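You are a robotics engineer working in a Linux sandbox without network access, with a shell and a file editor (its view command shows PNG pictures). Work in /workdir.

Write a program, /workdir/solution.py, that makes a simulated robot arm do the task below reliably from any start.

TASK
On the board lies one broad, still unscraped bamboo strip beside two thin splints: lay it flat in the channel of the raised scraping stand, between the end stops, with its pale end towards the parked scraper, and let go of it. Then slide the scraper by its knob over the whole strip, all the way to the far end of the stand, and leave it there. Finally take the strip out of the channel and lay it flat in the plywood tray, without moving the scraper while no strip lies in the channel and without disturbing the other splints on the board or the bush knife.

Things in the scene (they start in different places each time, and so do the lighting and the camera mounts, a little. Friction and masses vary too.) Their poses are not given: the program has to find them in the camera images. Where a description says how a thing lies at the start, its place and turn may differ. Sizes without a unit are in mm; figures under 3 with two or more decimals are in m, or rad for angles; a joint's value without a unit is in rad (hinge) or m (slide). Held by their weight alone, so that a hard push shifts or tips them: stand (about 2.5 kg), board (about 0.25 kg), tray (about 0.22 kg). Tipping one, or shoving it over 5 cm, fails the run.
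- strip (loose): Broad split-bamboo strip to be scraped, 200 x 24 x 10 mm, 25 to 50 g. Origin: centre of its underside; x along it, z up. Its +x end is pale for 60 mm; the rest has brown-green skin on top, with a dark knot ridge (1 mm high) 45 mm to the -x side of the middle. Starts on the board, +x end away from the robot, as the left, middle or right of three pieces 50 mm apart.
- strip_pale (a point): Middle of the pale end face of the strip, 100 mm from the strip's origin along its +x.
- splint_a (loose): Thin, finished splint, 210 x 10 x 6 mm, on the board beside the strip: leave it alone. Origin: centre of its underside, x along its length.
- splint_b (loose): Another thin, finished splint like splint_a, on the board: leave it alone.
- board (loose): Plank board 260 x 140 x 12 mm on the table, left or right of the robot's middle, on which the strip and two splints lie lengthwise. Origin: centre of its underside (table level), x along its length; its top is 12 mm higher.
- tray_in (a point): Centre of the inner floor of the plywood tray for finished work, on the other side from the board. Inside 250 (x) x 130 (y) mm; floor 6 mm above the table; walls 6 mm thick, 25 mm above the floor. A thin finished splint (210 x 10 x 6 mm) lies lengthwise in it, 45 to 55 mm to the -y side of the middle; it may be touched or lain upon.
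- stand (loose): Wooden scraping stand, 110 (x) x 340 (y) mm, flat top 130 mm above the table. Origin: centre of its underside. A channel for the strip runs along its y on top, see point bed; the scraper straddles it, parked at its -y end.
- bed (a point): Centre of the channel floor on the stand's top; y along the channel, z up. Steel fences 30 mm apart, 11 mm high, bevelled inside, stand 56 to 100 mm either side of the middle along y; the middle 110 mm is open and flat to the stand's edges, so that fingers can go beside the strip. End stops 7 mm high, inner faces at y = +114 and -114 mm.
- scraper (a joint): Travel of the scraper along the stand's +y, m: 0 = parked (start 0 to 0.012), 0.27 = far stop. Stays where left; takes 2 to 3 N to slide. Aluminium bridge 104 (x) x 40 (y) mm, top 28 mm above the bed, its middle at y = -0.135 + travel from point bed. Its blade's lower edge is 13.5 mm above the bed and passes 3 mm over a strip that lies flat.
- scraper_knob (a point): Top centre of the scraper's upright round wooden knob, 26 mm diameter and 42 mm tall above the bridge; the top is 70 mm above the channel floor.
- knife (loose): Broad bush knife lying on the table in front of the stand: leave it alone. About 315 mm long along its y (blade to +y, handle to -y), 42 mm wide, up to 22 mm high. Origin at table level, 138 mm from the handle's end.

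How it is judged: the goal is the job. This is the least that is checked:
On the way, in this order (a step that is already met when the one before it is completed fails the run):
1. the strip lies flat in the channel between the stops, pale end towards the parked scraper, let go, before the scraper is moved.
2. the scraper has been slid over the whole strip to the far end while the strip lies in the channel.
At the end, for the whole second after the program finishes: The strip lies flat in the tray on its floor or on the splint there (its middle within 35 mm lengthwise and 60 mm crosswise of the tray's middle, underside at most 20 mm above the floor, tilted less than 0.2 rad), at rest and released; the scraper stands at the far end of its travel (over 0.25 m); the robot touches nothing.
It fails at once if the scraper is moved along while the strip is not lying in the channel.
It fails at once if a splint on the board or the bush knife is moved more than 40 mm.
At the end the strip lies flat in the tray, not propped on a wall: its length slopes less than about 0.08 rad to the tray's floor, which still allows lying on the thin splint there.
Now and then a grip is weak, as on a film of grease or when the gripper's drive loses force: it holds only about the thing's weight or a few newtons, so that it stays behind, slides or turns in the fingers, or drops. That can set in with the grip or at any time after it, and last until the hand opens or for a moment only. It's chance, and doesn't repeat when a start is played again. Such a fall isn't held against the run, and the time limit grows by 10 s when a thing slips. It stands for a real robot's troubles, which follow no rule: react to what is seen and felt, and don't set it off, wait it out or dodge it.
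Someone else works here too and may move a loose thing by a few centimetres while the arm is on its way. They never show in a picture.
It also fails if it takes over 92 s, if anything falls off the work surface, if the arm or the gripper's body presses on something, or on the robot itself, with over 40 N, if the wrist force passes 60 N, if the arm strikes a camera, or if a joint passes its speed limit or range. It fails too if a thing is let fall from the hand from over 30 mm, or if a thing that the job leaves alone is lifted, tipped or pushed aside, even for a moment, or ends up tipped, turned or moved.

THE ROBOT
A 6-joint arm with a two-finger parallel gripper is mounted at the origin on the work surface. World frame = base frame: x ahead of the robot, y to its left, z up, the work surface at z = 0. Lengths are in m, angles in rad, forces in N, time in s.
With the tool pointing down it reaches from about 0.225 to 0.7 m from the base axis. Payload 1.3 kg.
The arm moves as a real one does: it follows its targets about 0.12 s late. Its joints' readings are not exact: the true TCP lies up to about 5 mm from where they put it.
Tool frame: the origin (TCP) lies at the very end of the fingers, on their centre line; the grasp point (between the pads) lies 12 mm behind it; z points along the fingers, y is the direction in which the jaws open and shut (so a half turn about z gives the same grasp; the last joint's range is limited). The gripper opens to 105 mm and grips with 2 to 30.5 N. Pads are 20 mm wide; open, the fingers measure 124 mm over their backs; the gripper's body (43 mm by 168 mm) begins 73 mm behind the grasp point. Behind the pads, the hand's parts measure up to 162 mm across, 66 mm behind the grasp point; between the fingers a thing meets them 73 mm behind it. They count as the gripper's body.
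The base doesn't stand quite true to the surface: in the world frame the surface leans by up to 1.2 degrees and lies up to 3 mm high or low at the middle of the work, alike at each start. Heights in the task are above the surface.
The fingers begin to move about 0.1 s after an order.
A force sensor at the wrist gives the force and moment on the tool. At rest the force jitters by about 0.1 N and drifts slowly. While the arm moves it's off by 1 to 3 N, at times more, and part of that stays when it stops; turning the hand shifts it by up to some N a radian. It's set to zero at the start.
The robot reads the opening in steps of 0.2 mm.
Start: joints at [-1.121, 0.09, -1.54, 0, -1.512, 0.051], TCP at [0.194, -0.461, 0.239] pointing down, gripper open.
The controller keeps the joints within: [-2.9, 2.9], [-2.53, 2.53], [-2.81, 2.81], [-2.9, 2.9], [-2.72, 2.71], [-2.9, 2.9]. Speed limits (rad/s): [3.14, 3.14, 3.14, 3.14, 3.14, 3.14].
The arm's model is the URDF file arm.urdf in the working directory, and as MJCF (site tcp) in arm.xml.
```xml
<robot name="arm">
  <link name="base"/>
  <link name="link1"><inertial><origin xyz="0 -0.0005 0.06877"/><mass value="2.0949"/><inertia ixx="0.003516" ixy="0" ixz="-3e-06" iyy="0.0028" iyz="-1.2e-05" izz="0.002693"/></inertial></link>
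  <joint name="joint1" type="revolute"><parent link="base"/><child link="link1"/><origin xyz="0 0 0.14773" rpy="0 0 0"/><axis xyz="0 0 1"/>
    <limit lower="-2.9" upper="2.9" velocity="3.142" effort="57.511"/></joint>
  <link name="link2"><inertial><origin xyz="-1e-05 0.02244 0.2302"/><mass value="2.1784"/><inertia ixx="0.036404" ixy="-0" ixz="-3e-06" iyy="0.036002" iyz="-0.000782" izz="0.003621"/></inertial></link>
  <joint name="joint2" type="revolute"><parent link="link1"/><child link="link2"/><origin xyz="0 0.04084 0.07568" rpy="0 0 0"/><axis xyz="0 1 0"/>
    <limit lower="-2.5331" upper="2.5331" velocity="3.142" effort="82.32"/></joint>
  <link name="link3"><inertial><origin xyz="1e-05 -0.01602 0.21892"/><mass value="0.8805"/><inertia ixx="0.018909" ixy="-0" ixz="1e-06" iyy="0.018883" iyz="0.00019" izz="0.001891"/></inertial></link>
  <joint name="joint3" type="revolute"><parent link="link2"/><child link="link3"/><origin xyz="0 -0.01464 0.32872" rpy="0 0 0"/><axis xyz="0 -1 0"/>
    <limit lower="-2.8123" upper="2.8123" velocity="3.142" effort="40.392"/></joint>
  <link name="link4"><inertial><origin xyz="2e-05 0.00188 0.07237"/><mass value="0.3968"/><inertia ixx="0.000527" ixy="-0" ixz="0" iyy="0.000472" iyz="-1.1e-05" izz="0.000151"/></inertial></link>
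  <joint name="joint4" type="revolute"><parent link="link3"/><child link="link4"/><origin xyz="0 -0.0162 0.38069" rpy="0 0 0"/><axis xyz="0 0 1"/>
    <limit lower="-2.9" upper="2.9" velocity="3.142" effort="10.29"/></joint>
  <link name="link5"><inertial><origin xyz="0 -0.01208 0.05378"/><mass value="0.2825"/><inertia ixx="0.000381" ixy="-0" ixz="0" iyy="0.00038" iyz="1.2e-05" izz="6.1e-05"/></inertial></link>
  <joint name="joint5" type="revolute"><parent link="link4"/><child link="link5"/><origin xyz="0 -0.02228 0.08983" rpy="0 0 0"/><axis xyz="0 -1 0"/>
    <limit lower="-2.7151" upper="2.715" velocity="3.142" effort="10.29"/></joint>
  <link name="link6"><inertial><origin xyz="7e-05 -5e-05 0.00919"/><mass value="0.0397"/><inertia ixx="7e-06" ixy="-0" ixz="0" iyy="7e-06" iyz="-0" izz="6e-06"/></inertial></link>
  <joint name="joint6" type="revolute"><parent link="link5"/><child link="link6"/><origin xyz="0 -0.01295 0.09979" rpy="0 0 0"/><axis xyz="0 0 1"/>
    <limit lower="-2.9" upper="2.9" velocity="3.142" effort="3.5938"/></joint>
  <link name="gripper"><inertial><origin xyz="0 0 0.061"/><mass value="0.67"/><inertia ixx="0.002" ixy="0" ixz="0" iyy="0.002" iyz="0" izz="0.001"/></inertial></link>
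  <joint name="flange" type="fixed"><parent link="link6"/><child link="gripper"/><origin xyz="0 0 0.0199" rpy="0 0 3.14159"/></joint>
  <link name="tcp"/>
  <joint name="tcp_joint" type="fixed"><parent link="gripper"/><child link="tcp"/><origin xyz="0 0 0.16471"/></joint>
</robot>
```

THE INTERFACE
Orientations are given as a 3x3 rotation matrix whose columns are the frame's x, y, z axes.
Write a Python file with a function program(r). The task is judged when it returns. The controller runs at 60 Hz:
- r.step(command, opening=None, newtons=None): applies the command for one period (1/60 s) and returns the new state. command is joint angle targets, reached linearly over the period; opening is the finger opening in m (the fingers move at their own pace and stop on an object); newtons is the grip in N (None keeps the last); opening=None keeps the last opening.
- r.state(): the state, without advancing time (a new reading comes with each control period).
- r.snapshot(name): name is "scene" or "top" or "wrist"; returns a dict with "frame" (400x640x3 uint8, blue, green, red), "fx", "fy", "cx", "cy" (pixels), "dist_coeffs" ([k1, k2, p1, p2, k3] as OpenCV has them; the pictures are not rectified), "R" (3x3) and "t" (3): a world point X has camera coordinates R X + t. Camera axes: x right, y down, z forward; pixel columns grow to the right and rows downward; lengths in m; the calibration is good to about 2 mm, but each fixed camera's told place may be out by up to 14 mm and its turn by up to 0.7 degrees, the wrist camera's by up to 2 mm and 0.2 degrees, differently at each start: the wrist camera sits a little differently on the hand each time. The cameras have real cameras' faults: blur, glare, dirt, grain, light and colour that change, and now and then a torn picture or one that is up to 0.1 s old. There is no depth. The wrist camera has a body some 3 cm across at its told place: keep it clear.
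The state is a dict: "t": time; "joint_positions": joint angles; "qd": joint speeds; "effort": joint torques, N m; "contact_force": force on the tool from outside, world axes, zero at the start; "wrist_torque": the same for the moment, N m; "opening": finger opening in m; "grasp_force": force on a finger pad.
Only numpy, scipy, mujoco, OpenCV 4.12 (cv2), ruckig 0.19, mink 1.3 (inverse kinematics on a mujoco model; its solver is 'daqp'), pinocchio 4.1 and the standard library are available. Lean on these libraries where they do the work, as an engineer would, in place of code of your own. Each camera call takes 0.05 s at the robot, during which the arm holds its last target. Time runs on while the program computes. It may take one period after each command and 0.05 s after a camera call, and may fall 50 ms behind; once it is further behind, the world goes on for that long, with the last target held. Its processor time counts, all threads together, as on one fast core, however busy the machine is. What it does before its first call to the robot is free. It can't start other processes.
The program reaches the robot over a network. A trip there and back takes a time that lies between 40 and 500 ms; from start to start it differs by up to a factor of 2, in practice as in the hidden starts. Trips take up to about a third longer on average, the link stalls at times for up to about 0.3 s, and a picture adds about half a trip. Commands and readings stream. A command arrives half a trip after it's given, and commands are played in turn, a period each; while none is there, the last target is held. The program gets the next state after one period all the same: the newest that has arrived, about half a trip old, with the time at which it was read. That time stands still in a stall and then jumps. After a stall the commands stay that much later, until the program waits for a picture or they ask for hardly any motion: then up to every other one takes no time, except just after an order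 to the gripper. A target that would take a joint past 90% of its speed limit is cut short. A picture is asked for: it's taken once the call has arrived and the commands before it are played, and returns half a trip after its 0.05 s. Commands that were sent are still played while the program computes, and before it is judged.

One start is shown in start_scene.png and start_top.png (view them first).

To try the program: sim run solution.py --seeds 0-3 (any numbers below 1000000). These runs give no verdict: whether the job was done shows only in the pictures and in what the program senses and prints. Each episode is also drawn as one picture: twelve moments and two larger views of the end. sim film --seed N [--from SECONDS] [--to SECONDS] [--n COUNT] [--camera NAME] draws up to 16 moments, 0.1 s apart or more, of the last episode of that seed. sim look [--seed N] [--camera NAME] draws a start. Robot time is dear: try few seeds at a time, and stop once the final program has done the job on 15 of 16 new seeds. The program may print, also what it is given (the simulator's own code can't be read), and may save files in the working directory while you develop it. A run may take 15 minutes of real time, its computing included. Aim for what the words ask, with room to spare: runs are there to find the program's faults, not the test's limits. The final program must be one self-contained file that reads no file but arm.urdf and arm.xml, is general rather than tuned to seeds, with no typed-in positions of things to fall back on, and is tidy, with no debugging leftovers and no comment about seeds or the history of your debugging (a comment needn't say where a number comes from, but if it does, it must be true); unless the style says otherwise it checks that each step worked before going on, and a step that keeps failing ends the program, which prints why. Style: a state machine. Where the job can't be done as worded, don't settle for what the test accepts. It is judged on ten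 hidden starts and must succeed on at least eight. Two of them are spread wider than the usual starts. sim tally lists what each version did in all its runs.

```bash
cd /workdir; ls -la; cat arm.xml; sim --help; nproc
```

View /workdir/start_scene.png

View /workdir/start_top.png

```text
total 656
drwxr-xr-x  3 agent agent   4096 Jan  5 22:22 .
drwxr-xr-x 23 root  root    4096 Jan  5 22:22 ..
-rw-r--r--  1 agent agent   3019 Jan  1  1970 arm.urdf
-rw-r--r--  1 agent agent   2062 Jan  1  1970 arm.xml
drwxr-xr-x  2 agent agent   4096 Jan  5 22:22 pics
-rw-r--r--  1 agent agent 299416 Jan  1  1970 start_scene.png
-rw-r--r--  1 agent agent 345267 Jan  1  1970 start_top.png
<mujoco model="arm">
  <compiler angle="radian" eulerseq="XYZ"/>
  <worldbody>
    <body name="link1" pos="0 0 0.14773" euler="0 0 0">
      <joint name="joint1" axis="0 0 1" range="-2.9 2.9" armature="0.947"/>
      <inertial pos="0 -0.0005 0.06877" mass="2.0949" fullinertia="0.003516 0.0028 0.002693 0 -3e-06 -1.2e-05"/>
      <body name="link2" pos="0 0.04084 0.07568" euler="0 0 0">
        <joint name="joint2" axis="0 1 0" range="-2.5331 2.5331" armature="1.65"/>
        <inertial pos="-1e-05 0.02244 0.2302" mass="2.1784" fullinertia="0.036404 0.036002 0.003621 -0 -3e-06 -0.000782"/>
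        <body name="link3" pos="0 -0.01464 0.32872" euler="0 0 0">
          <joint name="joint3" axis="0 -1 0" range="-2.8123 2.8123" armature="0.633"/>
          <inertial pos="1e-05 -0.01602 0.21892" mass="0.8805" fullinertia="0.018909 0.018883 0.001891 -0 1e-06 0.00019"/>
          <body name="link4" pos="0 -0.0162 0.38069" euler="0 0 0">
            <joint name="joint4" axis="0 0 1" range="-2.9 2.9" armature="0.0417"/>
            <inertial pos="2e-05 0.00188 0.07237" mass="0.3968" fullinertia="0.000527 0.000472 0.000151 -0 0 -1.1e-05"/>
            <body name="link5" pos="0 -0.02228 0.08983" euler="0 0 0">
              <joint name="joint5" axis="0 -1 0" range="-2.7151 2.715" armature="0.0394"/>
              <inertial pos="0 -0.01208 0.05378" mass="0.2825" fullinertia="0.000381 0.00038 6.1e-05 -0 0 1.2e-05"/>
              <body name="link6" pos="0 -0.01295 0.09979" euler="0 0 0">
                <joint name="joint6" axis="0 0 1" range="-2.9 2.9" armature="0.00648"/>
                <inertial pos="7e-05 -5e-05 0.00919" mass="0.0397" fullinertia="7e-06 7e-06 6e-06 -0 0 -0"/>
                <body name="gripper" pos="0 0 0.0199" euler="0 0 3.14159">
                  <inertial pos="0 0 0.061" mass="0.67" diaginertia="0.002 0.002 0.001"/>
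                  <site name="tcp" pos="0 0 0.16471"/>
                </body>
              </body>
            </body>
          </body>
        </body>
      </body>
    </body>
  </worldbody>
</mujoco>usage: sim [-h] {run,look,film,tally} ...

positional arguments:
  {run,look,film,tally}

options:
  -h, --help            show this help message and exit
4
```

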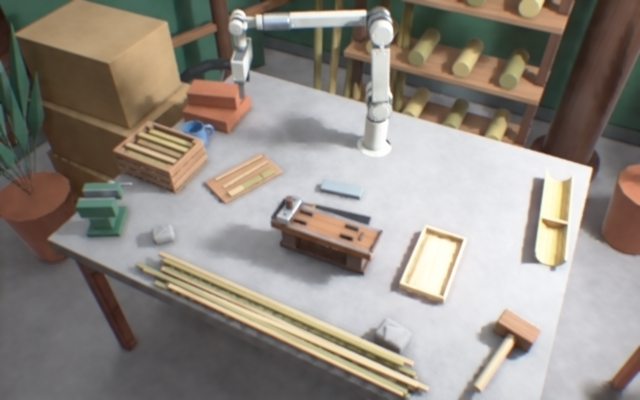

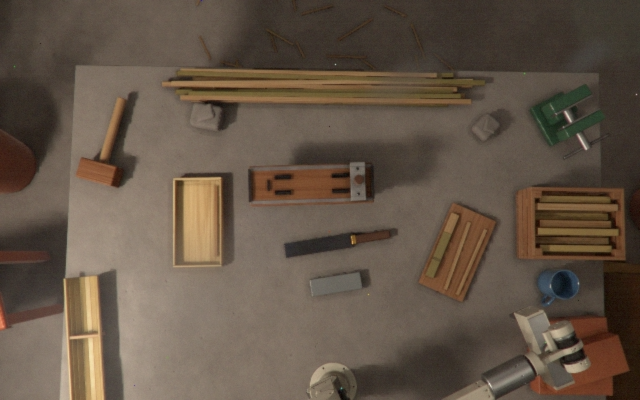

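```bash
cd /workdir; for c in run look film tally; do sim $c --help; done; ls pics; for s in 1 2 3 4 5 6; do sim look --seed $s --camera top; done; sim look --seed 1 --camera wrist; python3 -c "import cv2,mujoco,mink,ruckig,scipy;print('ok')"; python3 -c "import matplotlib"
```

```text
usage: sim run [-h] [--seeds SEEDS] [--film] program

positional arguments:
  program

options:
  -h, --help     show this help message and exit
  --seeds SEEDS
  --film
usage: sim look [-h] [--seed SEED] [--camera CAMERA]

options:
  -h, --help       show this help message and exit
  --seed SEED
  --camera CAMERA
usage: sim film [-h] [--seed SEED] [--from START] [--to STOP] [--n N]
                [--camera CAMERA]

options:
  -h, --help       show this help message and exit
  --seed SEED
  --from START
  --to STOP
  --n N
  --camera CAMERA
usage: sim tally [-h] [program]

positional arguments:
  program

options:
  -h, --help  show this help message and exit
picture: /workdir/pics/look_1.png
picture: /workdir/pics/look_2.png
picture: /workdir/pics/look_3.png
picture: /workdir/pics/look_4.png
picture: /workdir/pics/look_5.png
picture: /workdir/pics/look_6.png
picture: /workdir/pics/look_7.png
ok
Traceback (most recent call last):
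  File "<string>", line 1, in <module>
    import matplotlib
ModuleNotFoundError: No module named 'matplotlib'
```

```bash
cd /workdir; python3 -c "
import cv2,numpy as np
ims=[cv2.imread(f'pics/look_{i}.png') for i in range(1,8)]
print([i.shape for i in ims])
cv2.imwrite('m.png',np.vstack([np.hstack(ims[i:i+2]) for i in (0,2,4)]))"
```

View /workdir/m.png

View /workdir/pics/look_7.png

```text
[(400, 640, 3), (400, 640, 3), (400, 640, 3), (400, 640, 3), (400, 640, 3), (400, 640, 3), (400, 640, 3)]
```

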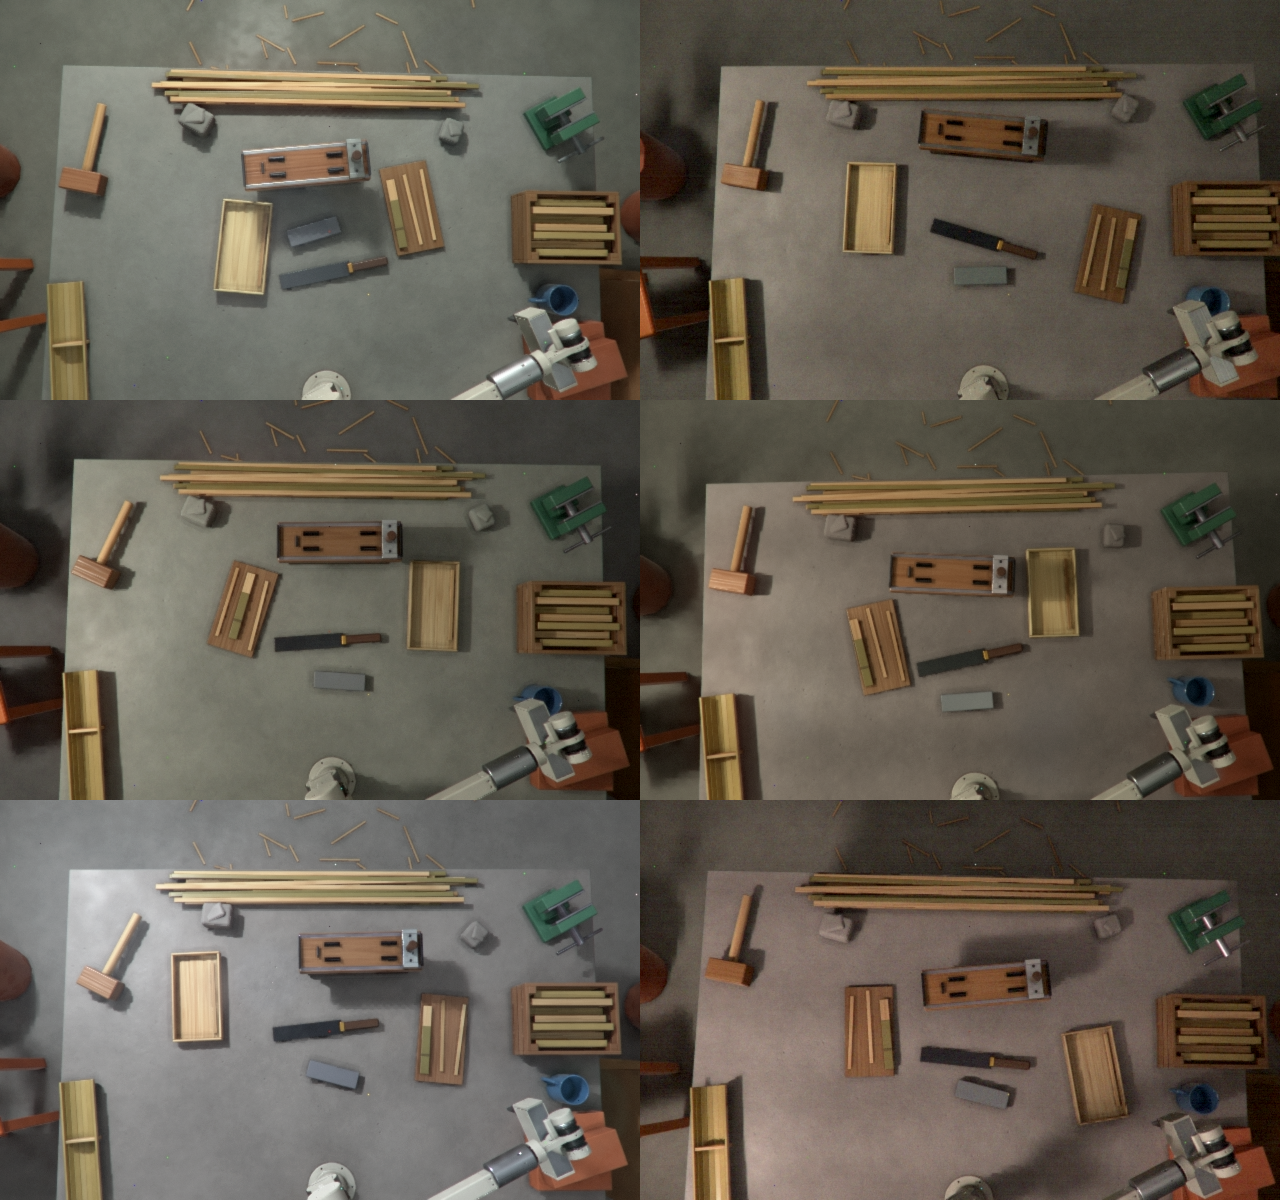

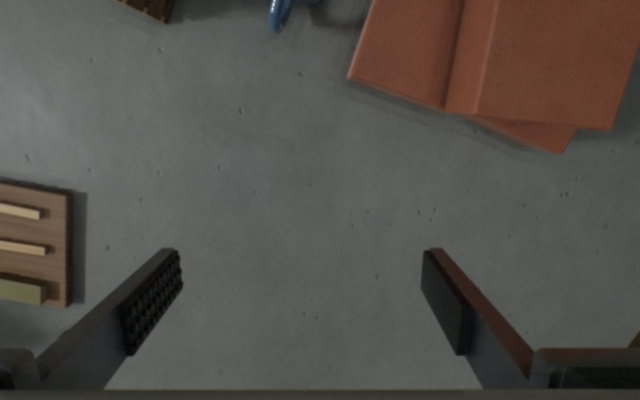

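```bash
cd /workdir; mkdir -p dev data; cat > dev/p0.py <<'E'
import numpy as np, pickle, mujoco, time
def program(r):
    m=mujoco.MjModel.from_xml_path('arm.xml'); d=mujoco.MjData(m)
    s=r.state(); print(s)
    d.qpos[:]=s['joint_positions']; mujoco.mj_kinematics(m,d)
    p=d.site_xpos[0].copy(); R=d.site_xmat[0].reshape(3,3).copy(); print(p,R)
    out={}
    for n in ('top','scene','wrist'):
        c=r.snapshot(n); out[n]=c
        print(n,r.state()['t'],{k:v for k,v in c.items() if k!='frame'})
        C=-np.array(c['R']).T@c['t']; print('pos',C)
    print('cam in tool',R.T@(C-p),R.T@np.array(c['R']).T)
    pickle.dump(out,open('data/p0.pkl','wb'))
    q=s['joint_positions']
    for i in range(90):
        s=r.step(q,0.0,10)
        if i%5==0: print(i,s['t'],s['opening'],s['grasp_force'],s['contact_force'])
E
sim run dev/p0.py --seeds 1; ls data pics
```

```text
seed 1: ran (3.24 s)
  peaks (forces smoothed over 0.04 s; joint_speed as a share of its limit): {'wrist_N': 0.02, 'joint_speed': 0.0}
  printed:
    {'t': 0.0, 'joint_positions': array([-1.12150709e+00,  9.09507558e-02, -1.53981670e+00,  1.13654782e-04,
           -1.51150041e+00,  5.05008390e-02]), 'qd': array([-0.00022274,  0.00037446, -0.000215  ,  0.00010963,  0.00173165,
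            0.00091519]), 'effort': array([ 0.16703614, -9.20245178, 10.22549851, -0.38698861,  0.06488029,
            0.06255842]), 'contact_force': array([0., 0., 0.]), 'wrist_torque': array([0.00654558, 0.00436347, 0.00246645]), 'grasp_force': 0.0, 'opening': 0.10507799999999999}
    [ 0.19417817 -0.46072572  0.23816671] [[ 3.88298234e-01 -9.21533746e-01 -1.91068878e-04]
     [-9.21533515e-01 -3.88298273e-01  6.57482771e-04]
     [-6.80084277e-04 -7.92230240e-05 -9.99999766e-01]]
    top 0.1 {'fx': 507.00000000000006, 'fy': 507.00000000000006, 'cx': 324.61111111111114, 'cy': 216.16666666666666, 'dist_coeffs': array([-0.0055,  0.    ,  0.    ,  0.    ,  0.    ]), 'R': array([[ 0.01471883, -0.99954294,  0.02640596],
           [-0.99617252, -0.01693461, -0.08575272],
           [ 0.0861607 , -0.02504271, -0.99596646]]), 't': array([0.0220633 , 0.49769803, 1.43429529])}
    pos [0.37188848 0.06640019 1.47060636]
    scene 0.2417 {'fx': 539.6, 'fy': 539.6, 'cx': 319.5, 'cy': 199.5, 'dist_coeffs': array([0., 0., 0., 0., 0.]), 'R': array([[-0.42672275,  0.90417629, -0.01931147],
           [ 0.65894565,  0.2962199 , -0.69140755],
           [-0.61943387, -0.30776454, -0.72220681]]), 't': array([ 0.19963053, -0.26895507,  2.14951638])}
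    pos [1.59389691 0.56071357 1.37029295]
    wrist 0.375 {'fx': 360.3333333333333, 'fy': 360.1666666666667, 'cx': 320.3333333333333, 'cy': 199.83333333333334, 'dist_coeffs': array([-0.028 ,  0.0185,  0.    ,  0.    ,  0.    ]), 'R': array([[-9.21843119e-01, -3.87563045e-01, -3.87876994e-04],
           [-3.73392354e-01,  8.87868192e-01,  2.68827497e-01],
           [-1.03843220e-01,  2.47961609e-01, -9.63188261e-01]]), 't': array([-0.00549353,  0.44743463,  0.5213713 ])}
    pos [ 0.21614537 -0.52867213  0.38189385]
    cam in tool [ 0.07104697  0.00612857 -0.14377598] [[-7.97456624e-04 -9.63370713e-01 -2.68172023e-01]
     [ 9.99999634e-01 -6.85328684e-04 -5.11726568e-04]
     [ 3.09196409e-04 -2.68172333e-01  9.63370907e-01]]
    0 0.3917 0.10507799999999999 0.0 [-0.03003116 -0.02875254 -0.06395466]
    5 0.475 0.10507799999999999 0.0 [-0.00071043 -0.00078423 -0.05508088]
    10 0.55 0.104248 0.0 [-0.01876947  0.01952697  0.20246623]
    15 0.6417 0.089308 0.0 [-0.01150789  0.07439393  0.05800528]
    20 0.725 0.071048 0.0 [-0.00401593 -0.02746901 -0.2327772 ]
    25 0.8083 0.052289999999999996 0.0 [0.04113148 0.03260353 0.07122493]
    30 0.8917 0.0332 0.0 [ 0.08432225 -0.04622731 -0.13726203]
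    35 0.975 0.014276 0.0 [-0.00778436 -0.05189388 -0.12967373]
    40 1.0583 0.002656 0.0 [ 0.06320153 -0.08104124 -0.00422822]
    45 1.1417 0.000498 0.0 [-0.16175707 -0.05271747 -0.15715803]
    50 1.225 0.000498 0.0 [-0.06156973 -0.06989657 -0.06744791]
    55 1.3 0.000498 0.0 [-0.01587317 -0.10465104  0.01488524]
    60 1.3917 0.000498 0.0 [ 0.07623887 -0.18619372  0.00158401]
    65 1.4667 0.000498 0.0 [0.08155238 0.12235212 0.0286234 ]
    70 1.5583 0.000498 0.0 [-0.17496594 -0.05592656  0.05512153]
    75 1.6417 0.000498 0.0 [ 0.07909748  0.12582649 -0.0275738 ]
    80 1.725 0.000498 0.0 [-0.01661288 -0.03013599 -0.02031466]
    85 1.8083 0.000498 0.0 [ 0.04211965  0.09261206 -0.00583066]
seed 1 drawn, picture: /workdir/pics/film_1_1.png
1 run
data:
p0.pkl

pics:
film_1_1.png
look_1.png
look_2.png
look_3.png
look_4.png
look_5.png
look_6.png
look_7.png
```

```bash
cd /workdir; mkdir -p data/top; for s in $(seq 0 39); do f=$(sim look --seed $s --camera top | awk '{print $2}'); mv $f data/top/$s.png; done; python3 -c "
import cv2,numpy as np
ims=[cv2.imread(f'data/top/{i}.png')[90:340,140:540] for i in range(40)]
cv2.imwrite('m.png',np.vstack([np.hstack(ims[i:i+5]) for i in range(7,37,5)]))
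cv2.imwrite('z.png',np.vstack([cv2.resize(ims[i][20:220],None,fx=4,fy=4,interpolation=cv2.INTER_CUBIC) for i in (1,6)]))"
```

View /workdir/m.png

View /workdir/z.png

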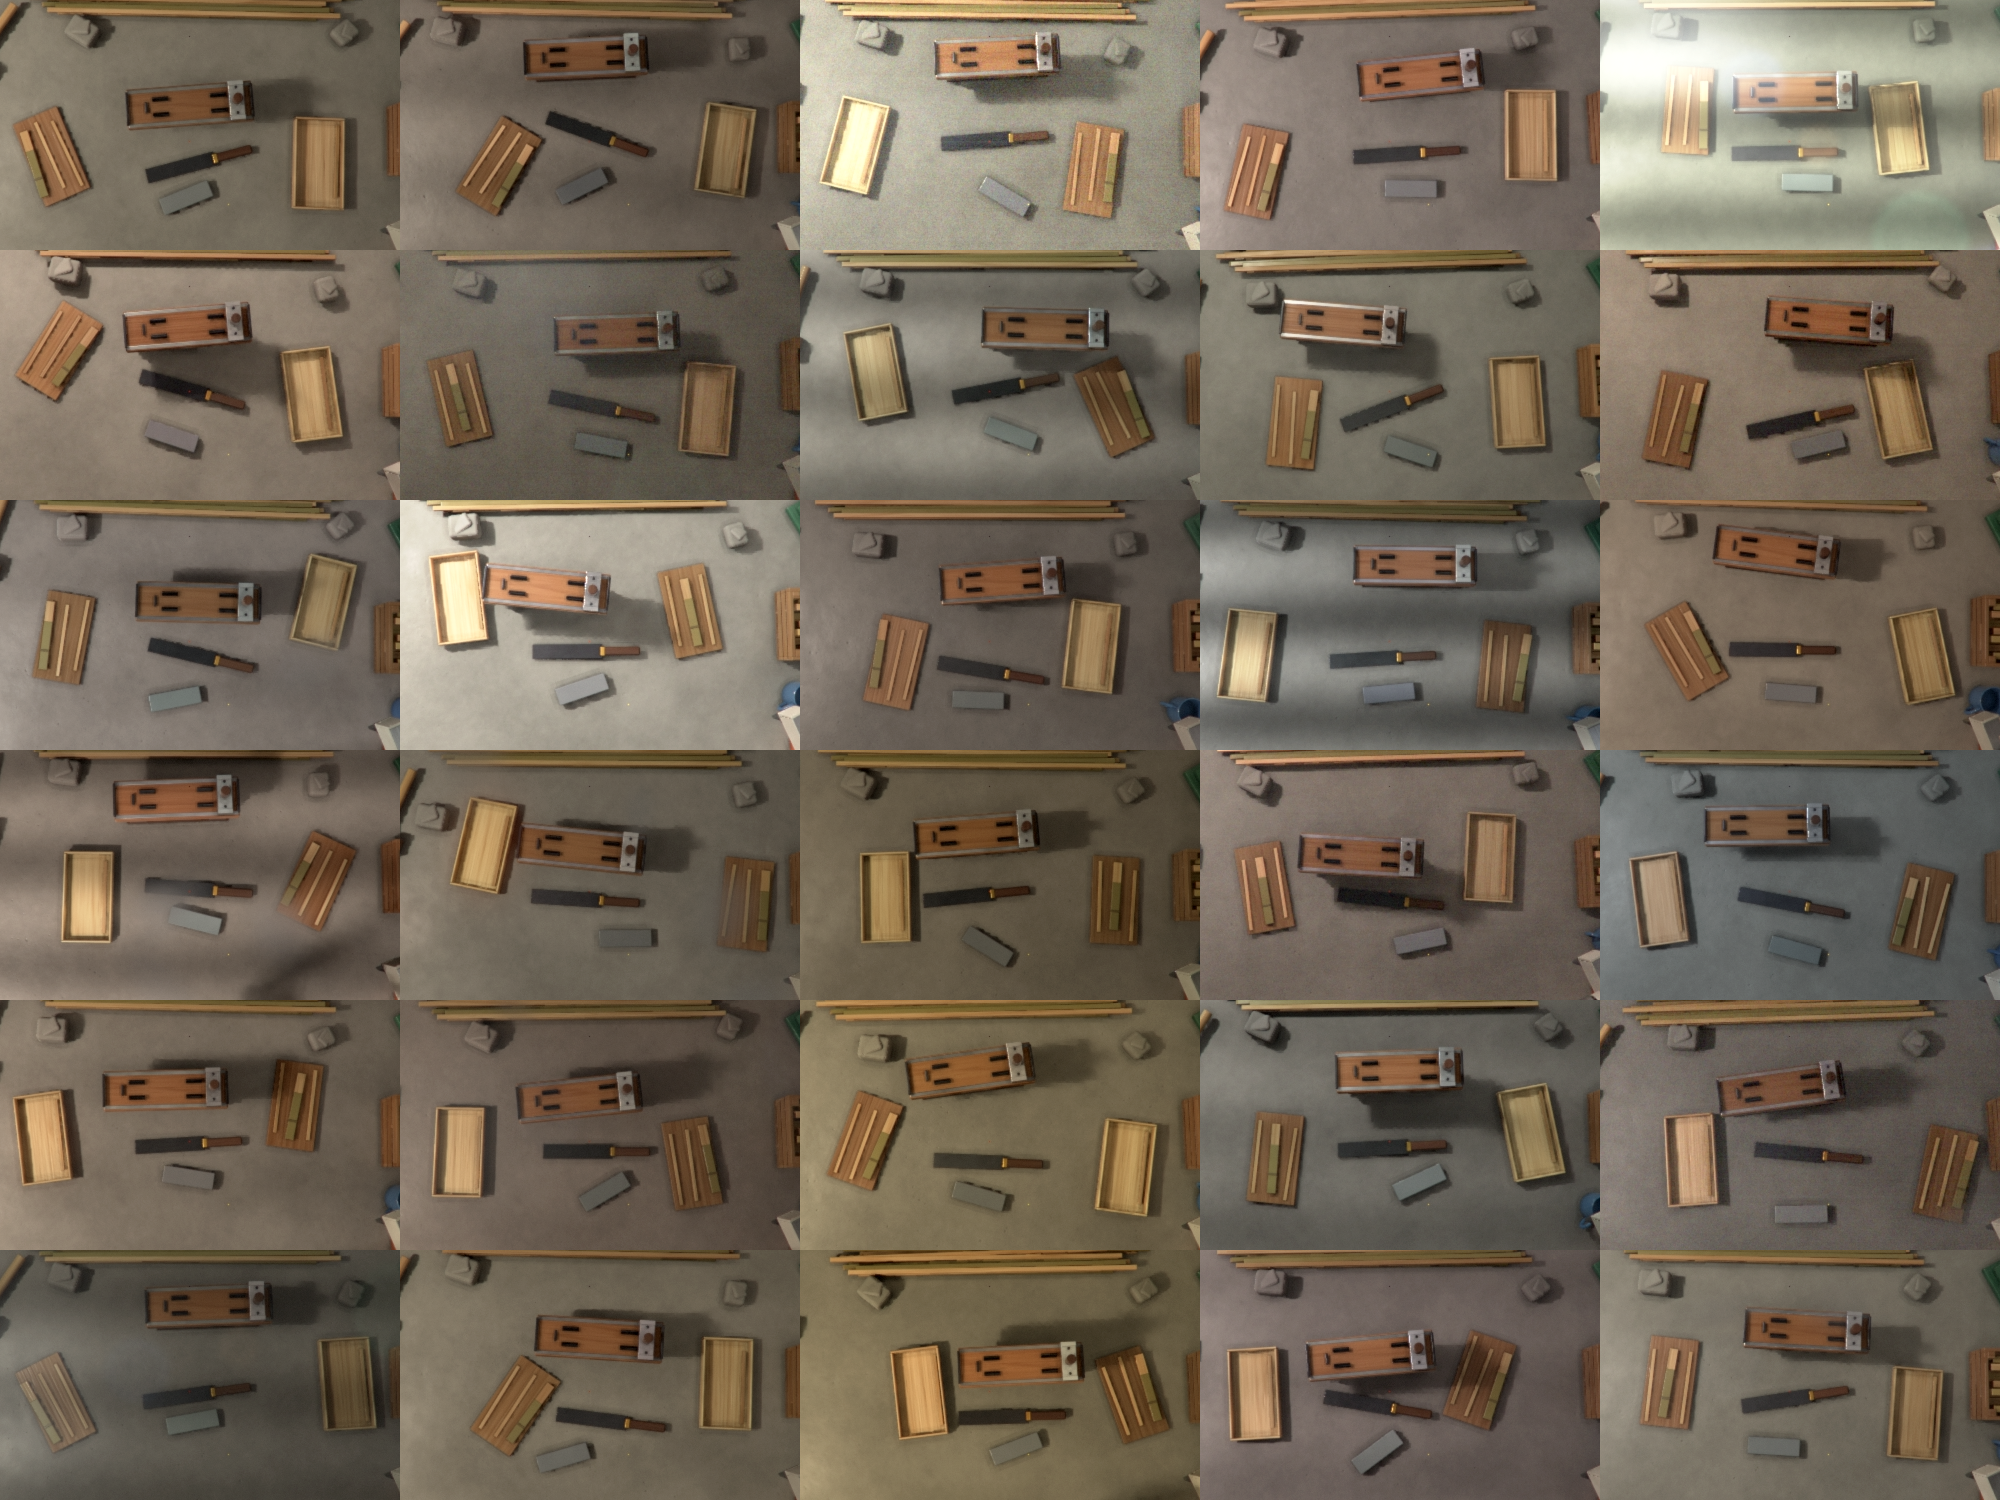

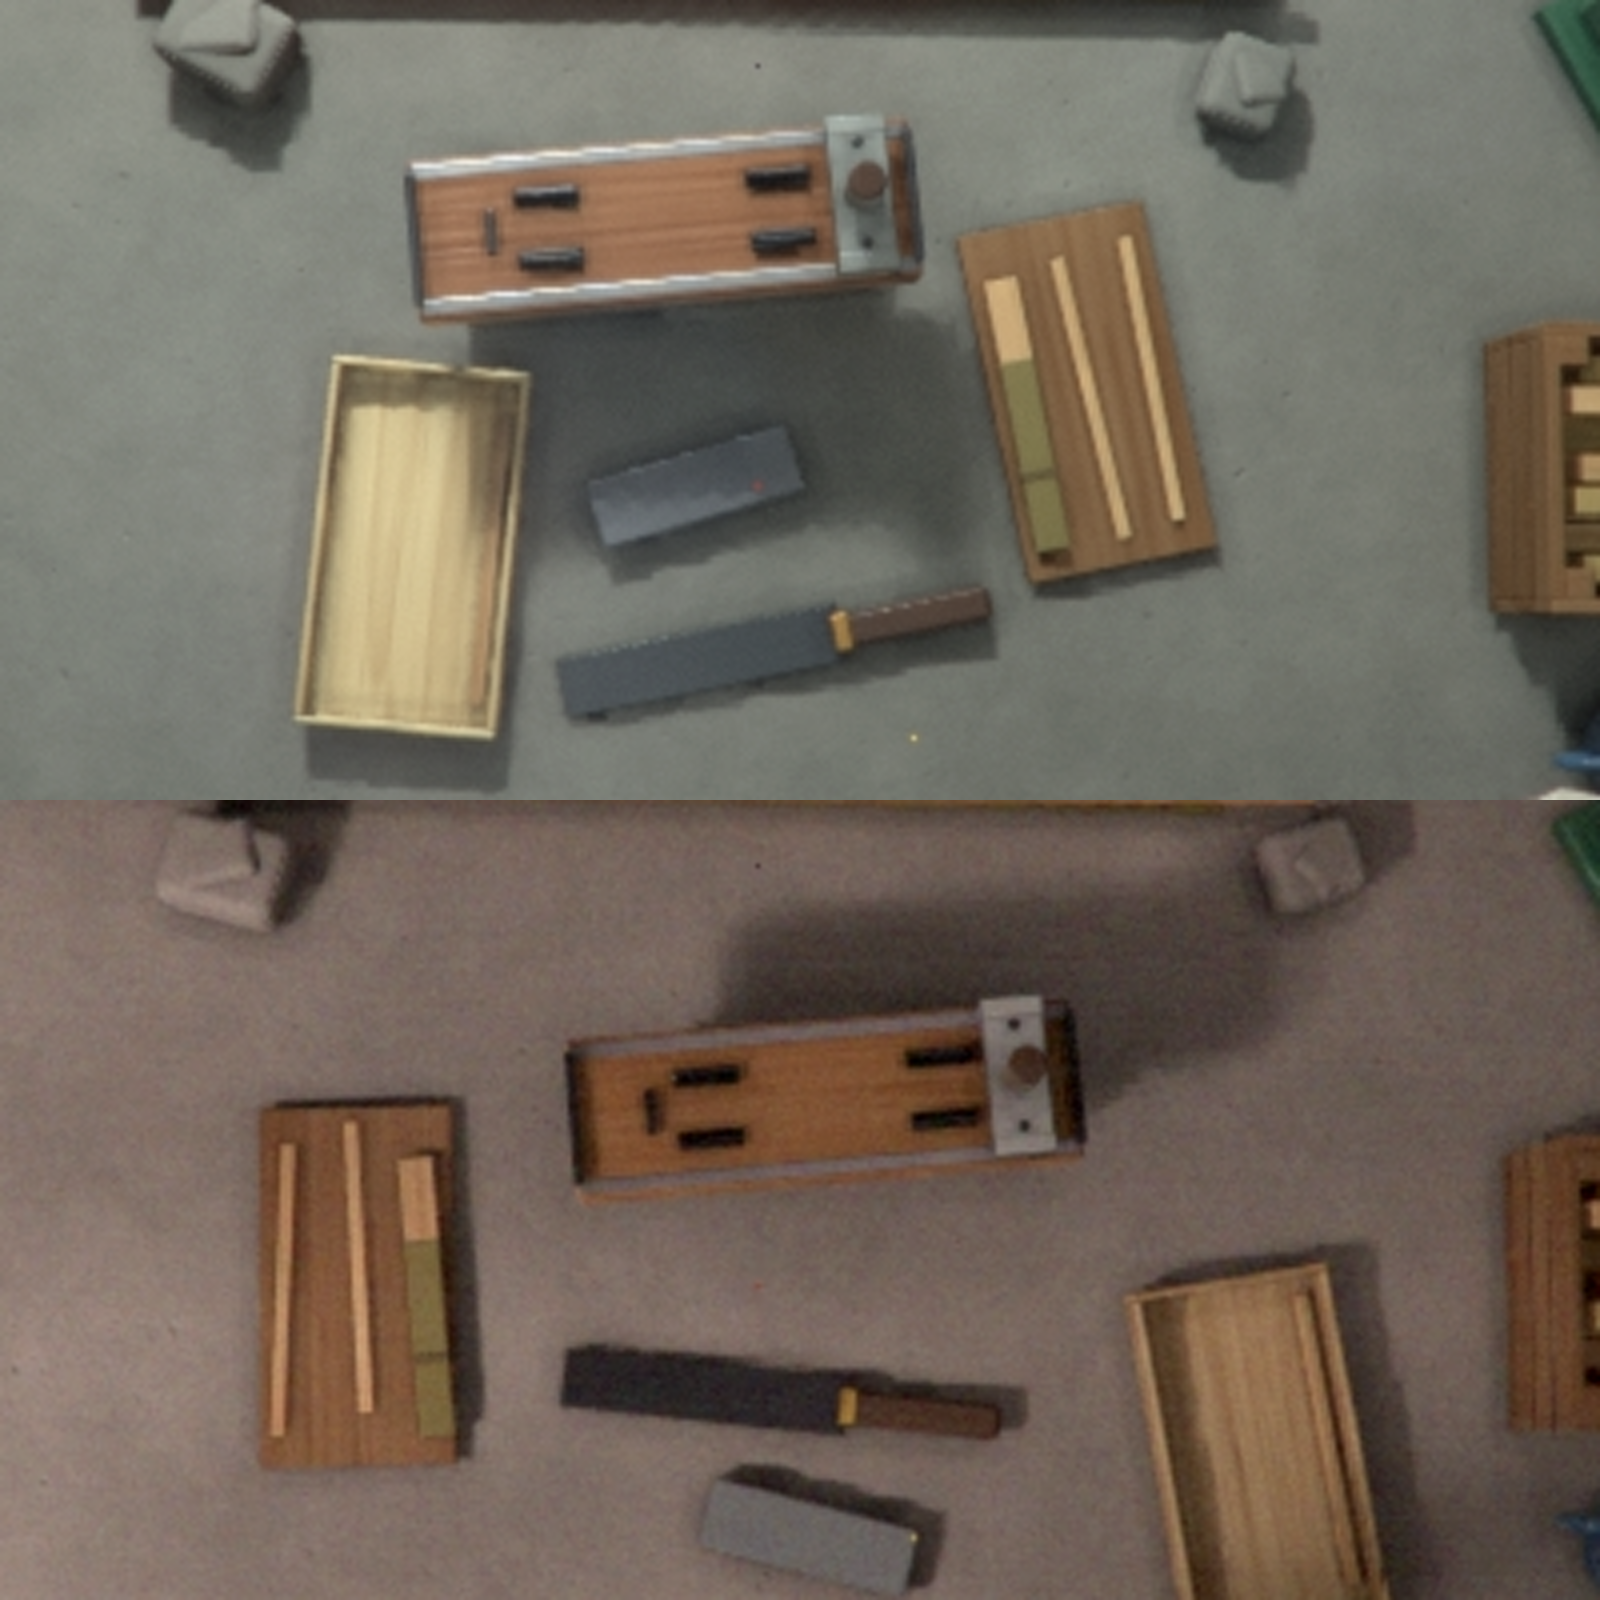

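```bash
cd /workdir; cat > dev/px.py <<'E'
import pickle,numpy as np
c=pickle.load(open('data/p0.pkl','rb'))['top']
def bp(u,v,z):
    d=c['R'].T@np.array([(u-c['cx'])/c['fx'],(v-c['cy'])/c['fy'],1]);C=-c['R'].T@c['t']
    return C+d*(z-C[2])/d[2]
f=lambda u,v,z:bp(140+(u+.5)/4-.5,110+(v+.5)/4-.5,z)
a,b=f(1001,278,.022),f(1053,550,.022);print('strip',(a+b)/2,np.arctan2(*(a-b)[1::-1]))
a,b=f(549,228,.14),f(781,210,.14);print('stand',(a+b)/2,np.arctan2(*(a-b)[1::-1])-np.pi/2)
a,b=f(432,365,.03),f(396,728,.03);print('tray',(a+b)/2,np.arctan2(*(a-b)[1::-1]))
E
python3 dev/px.py
```

```text
strip [ 0.51005234 -0.17659081  0.022     ] 0.19189058994680508
stand [0.6242123  0.08459969 0.14      ] 0.09817940148578086
tray [0.40827298 0.25921436 0.03      ] -0.07025948247159103
```

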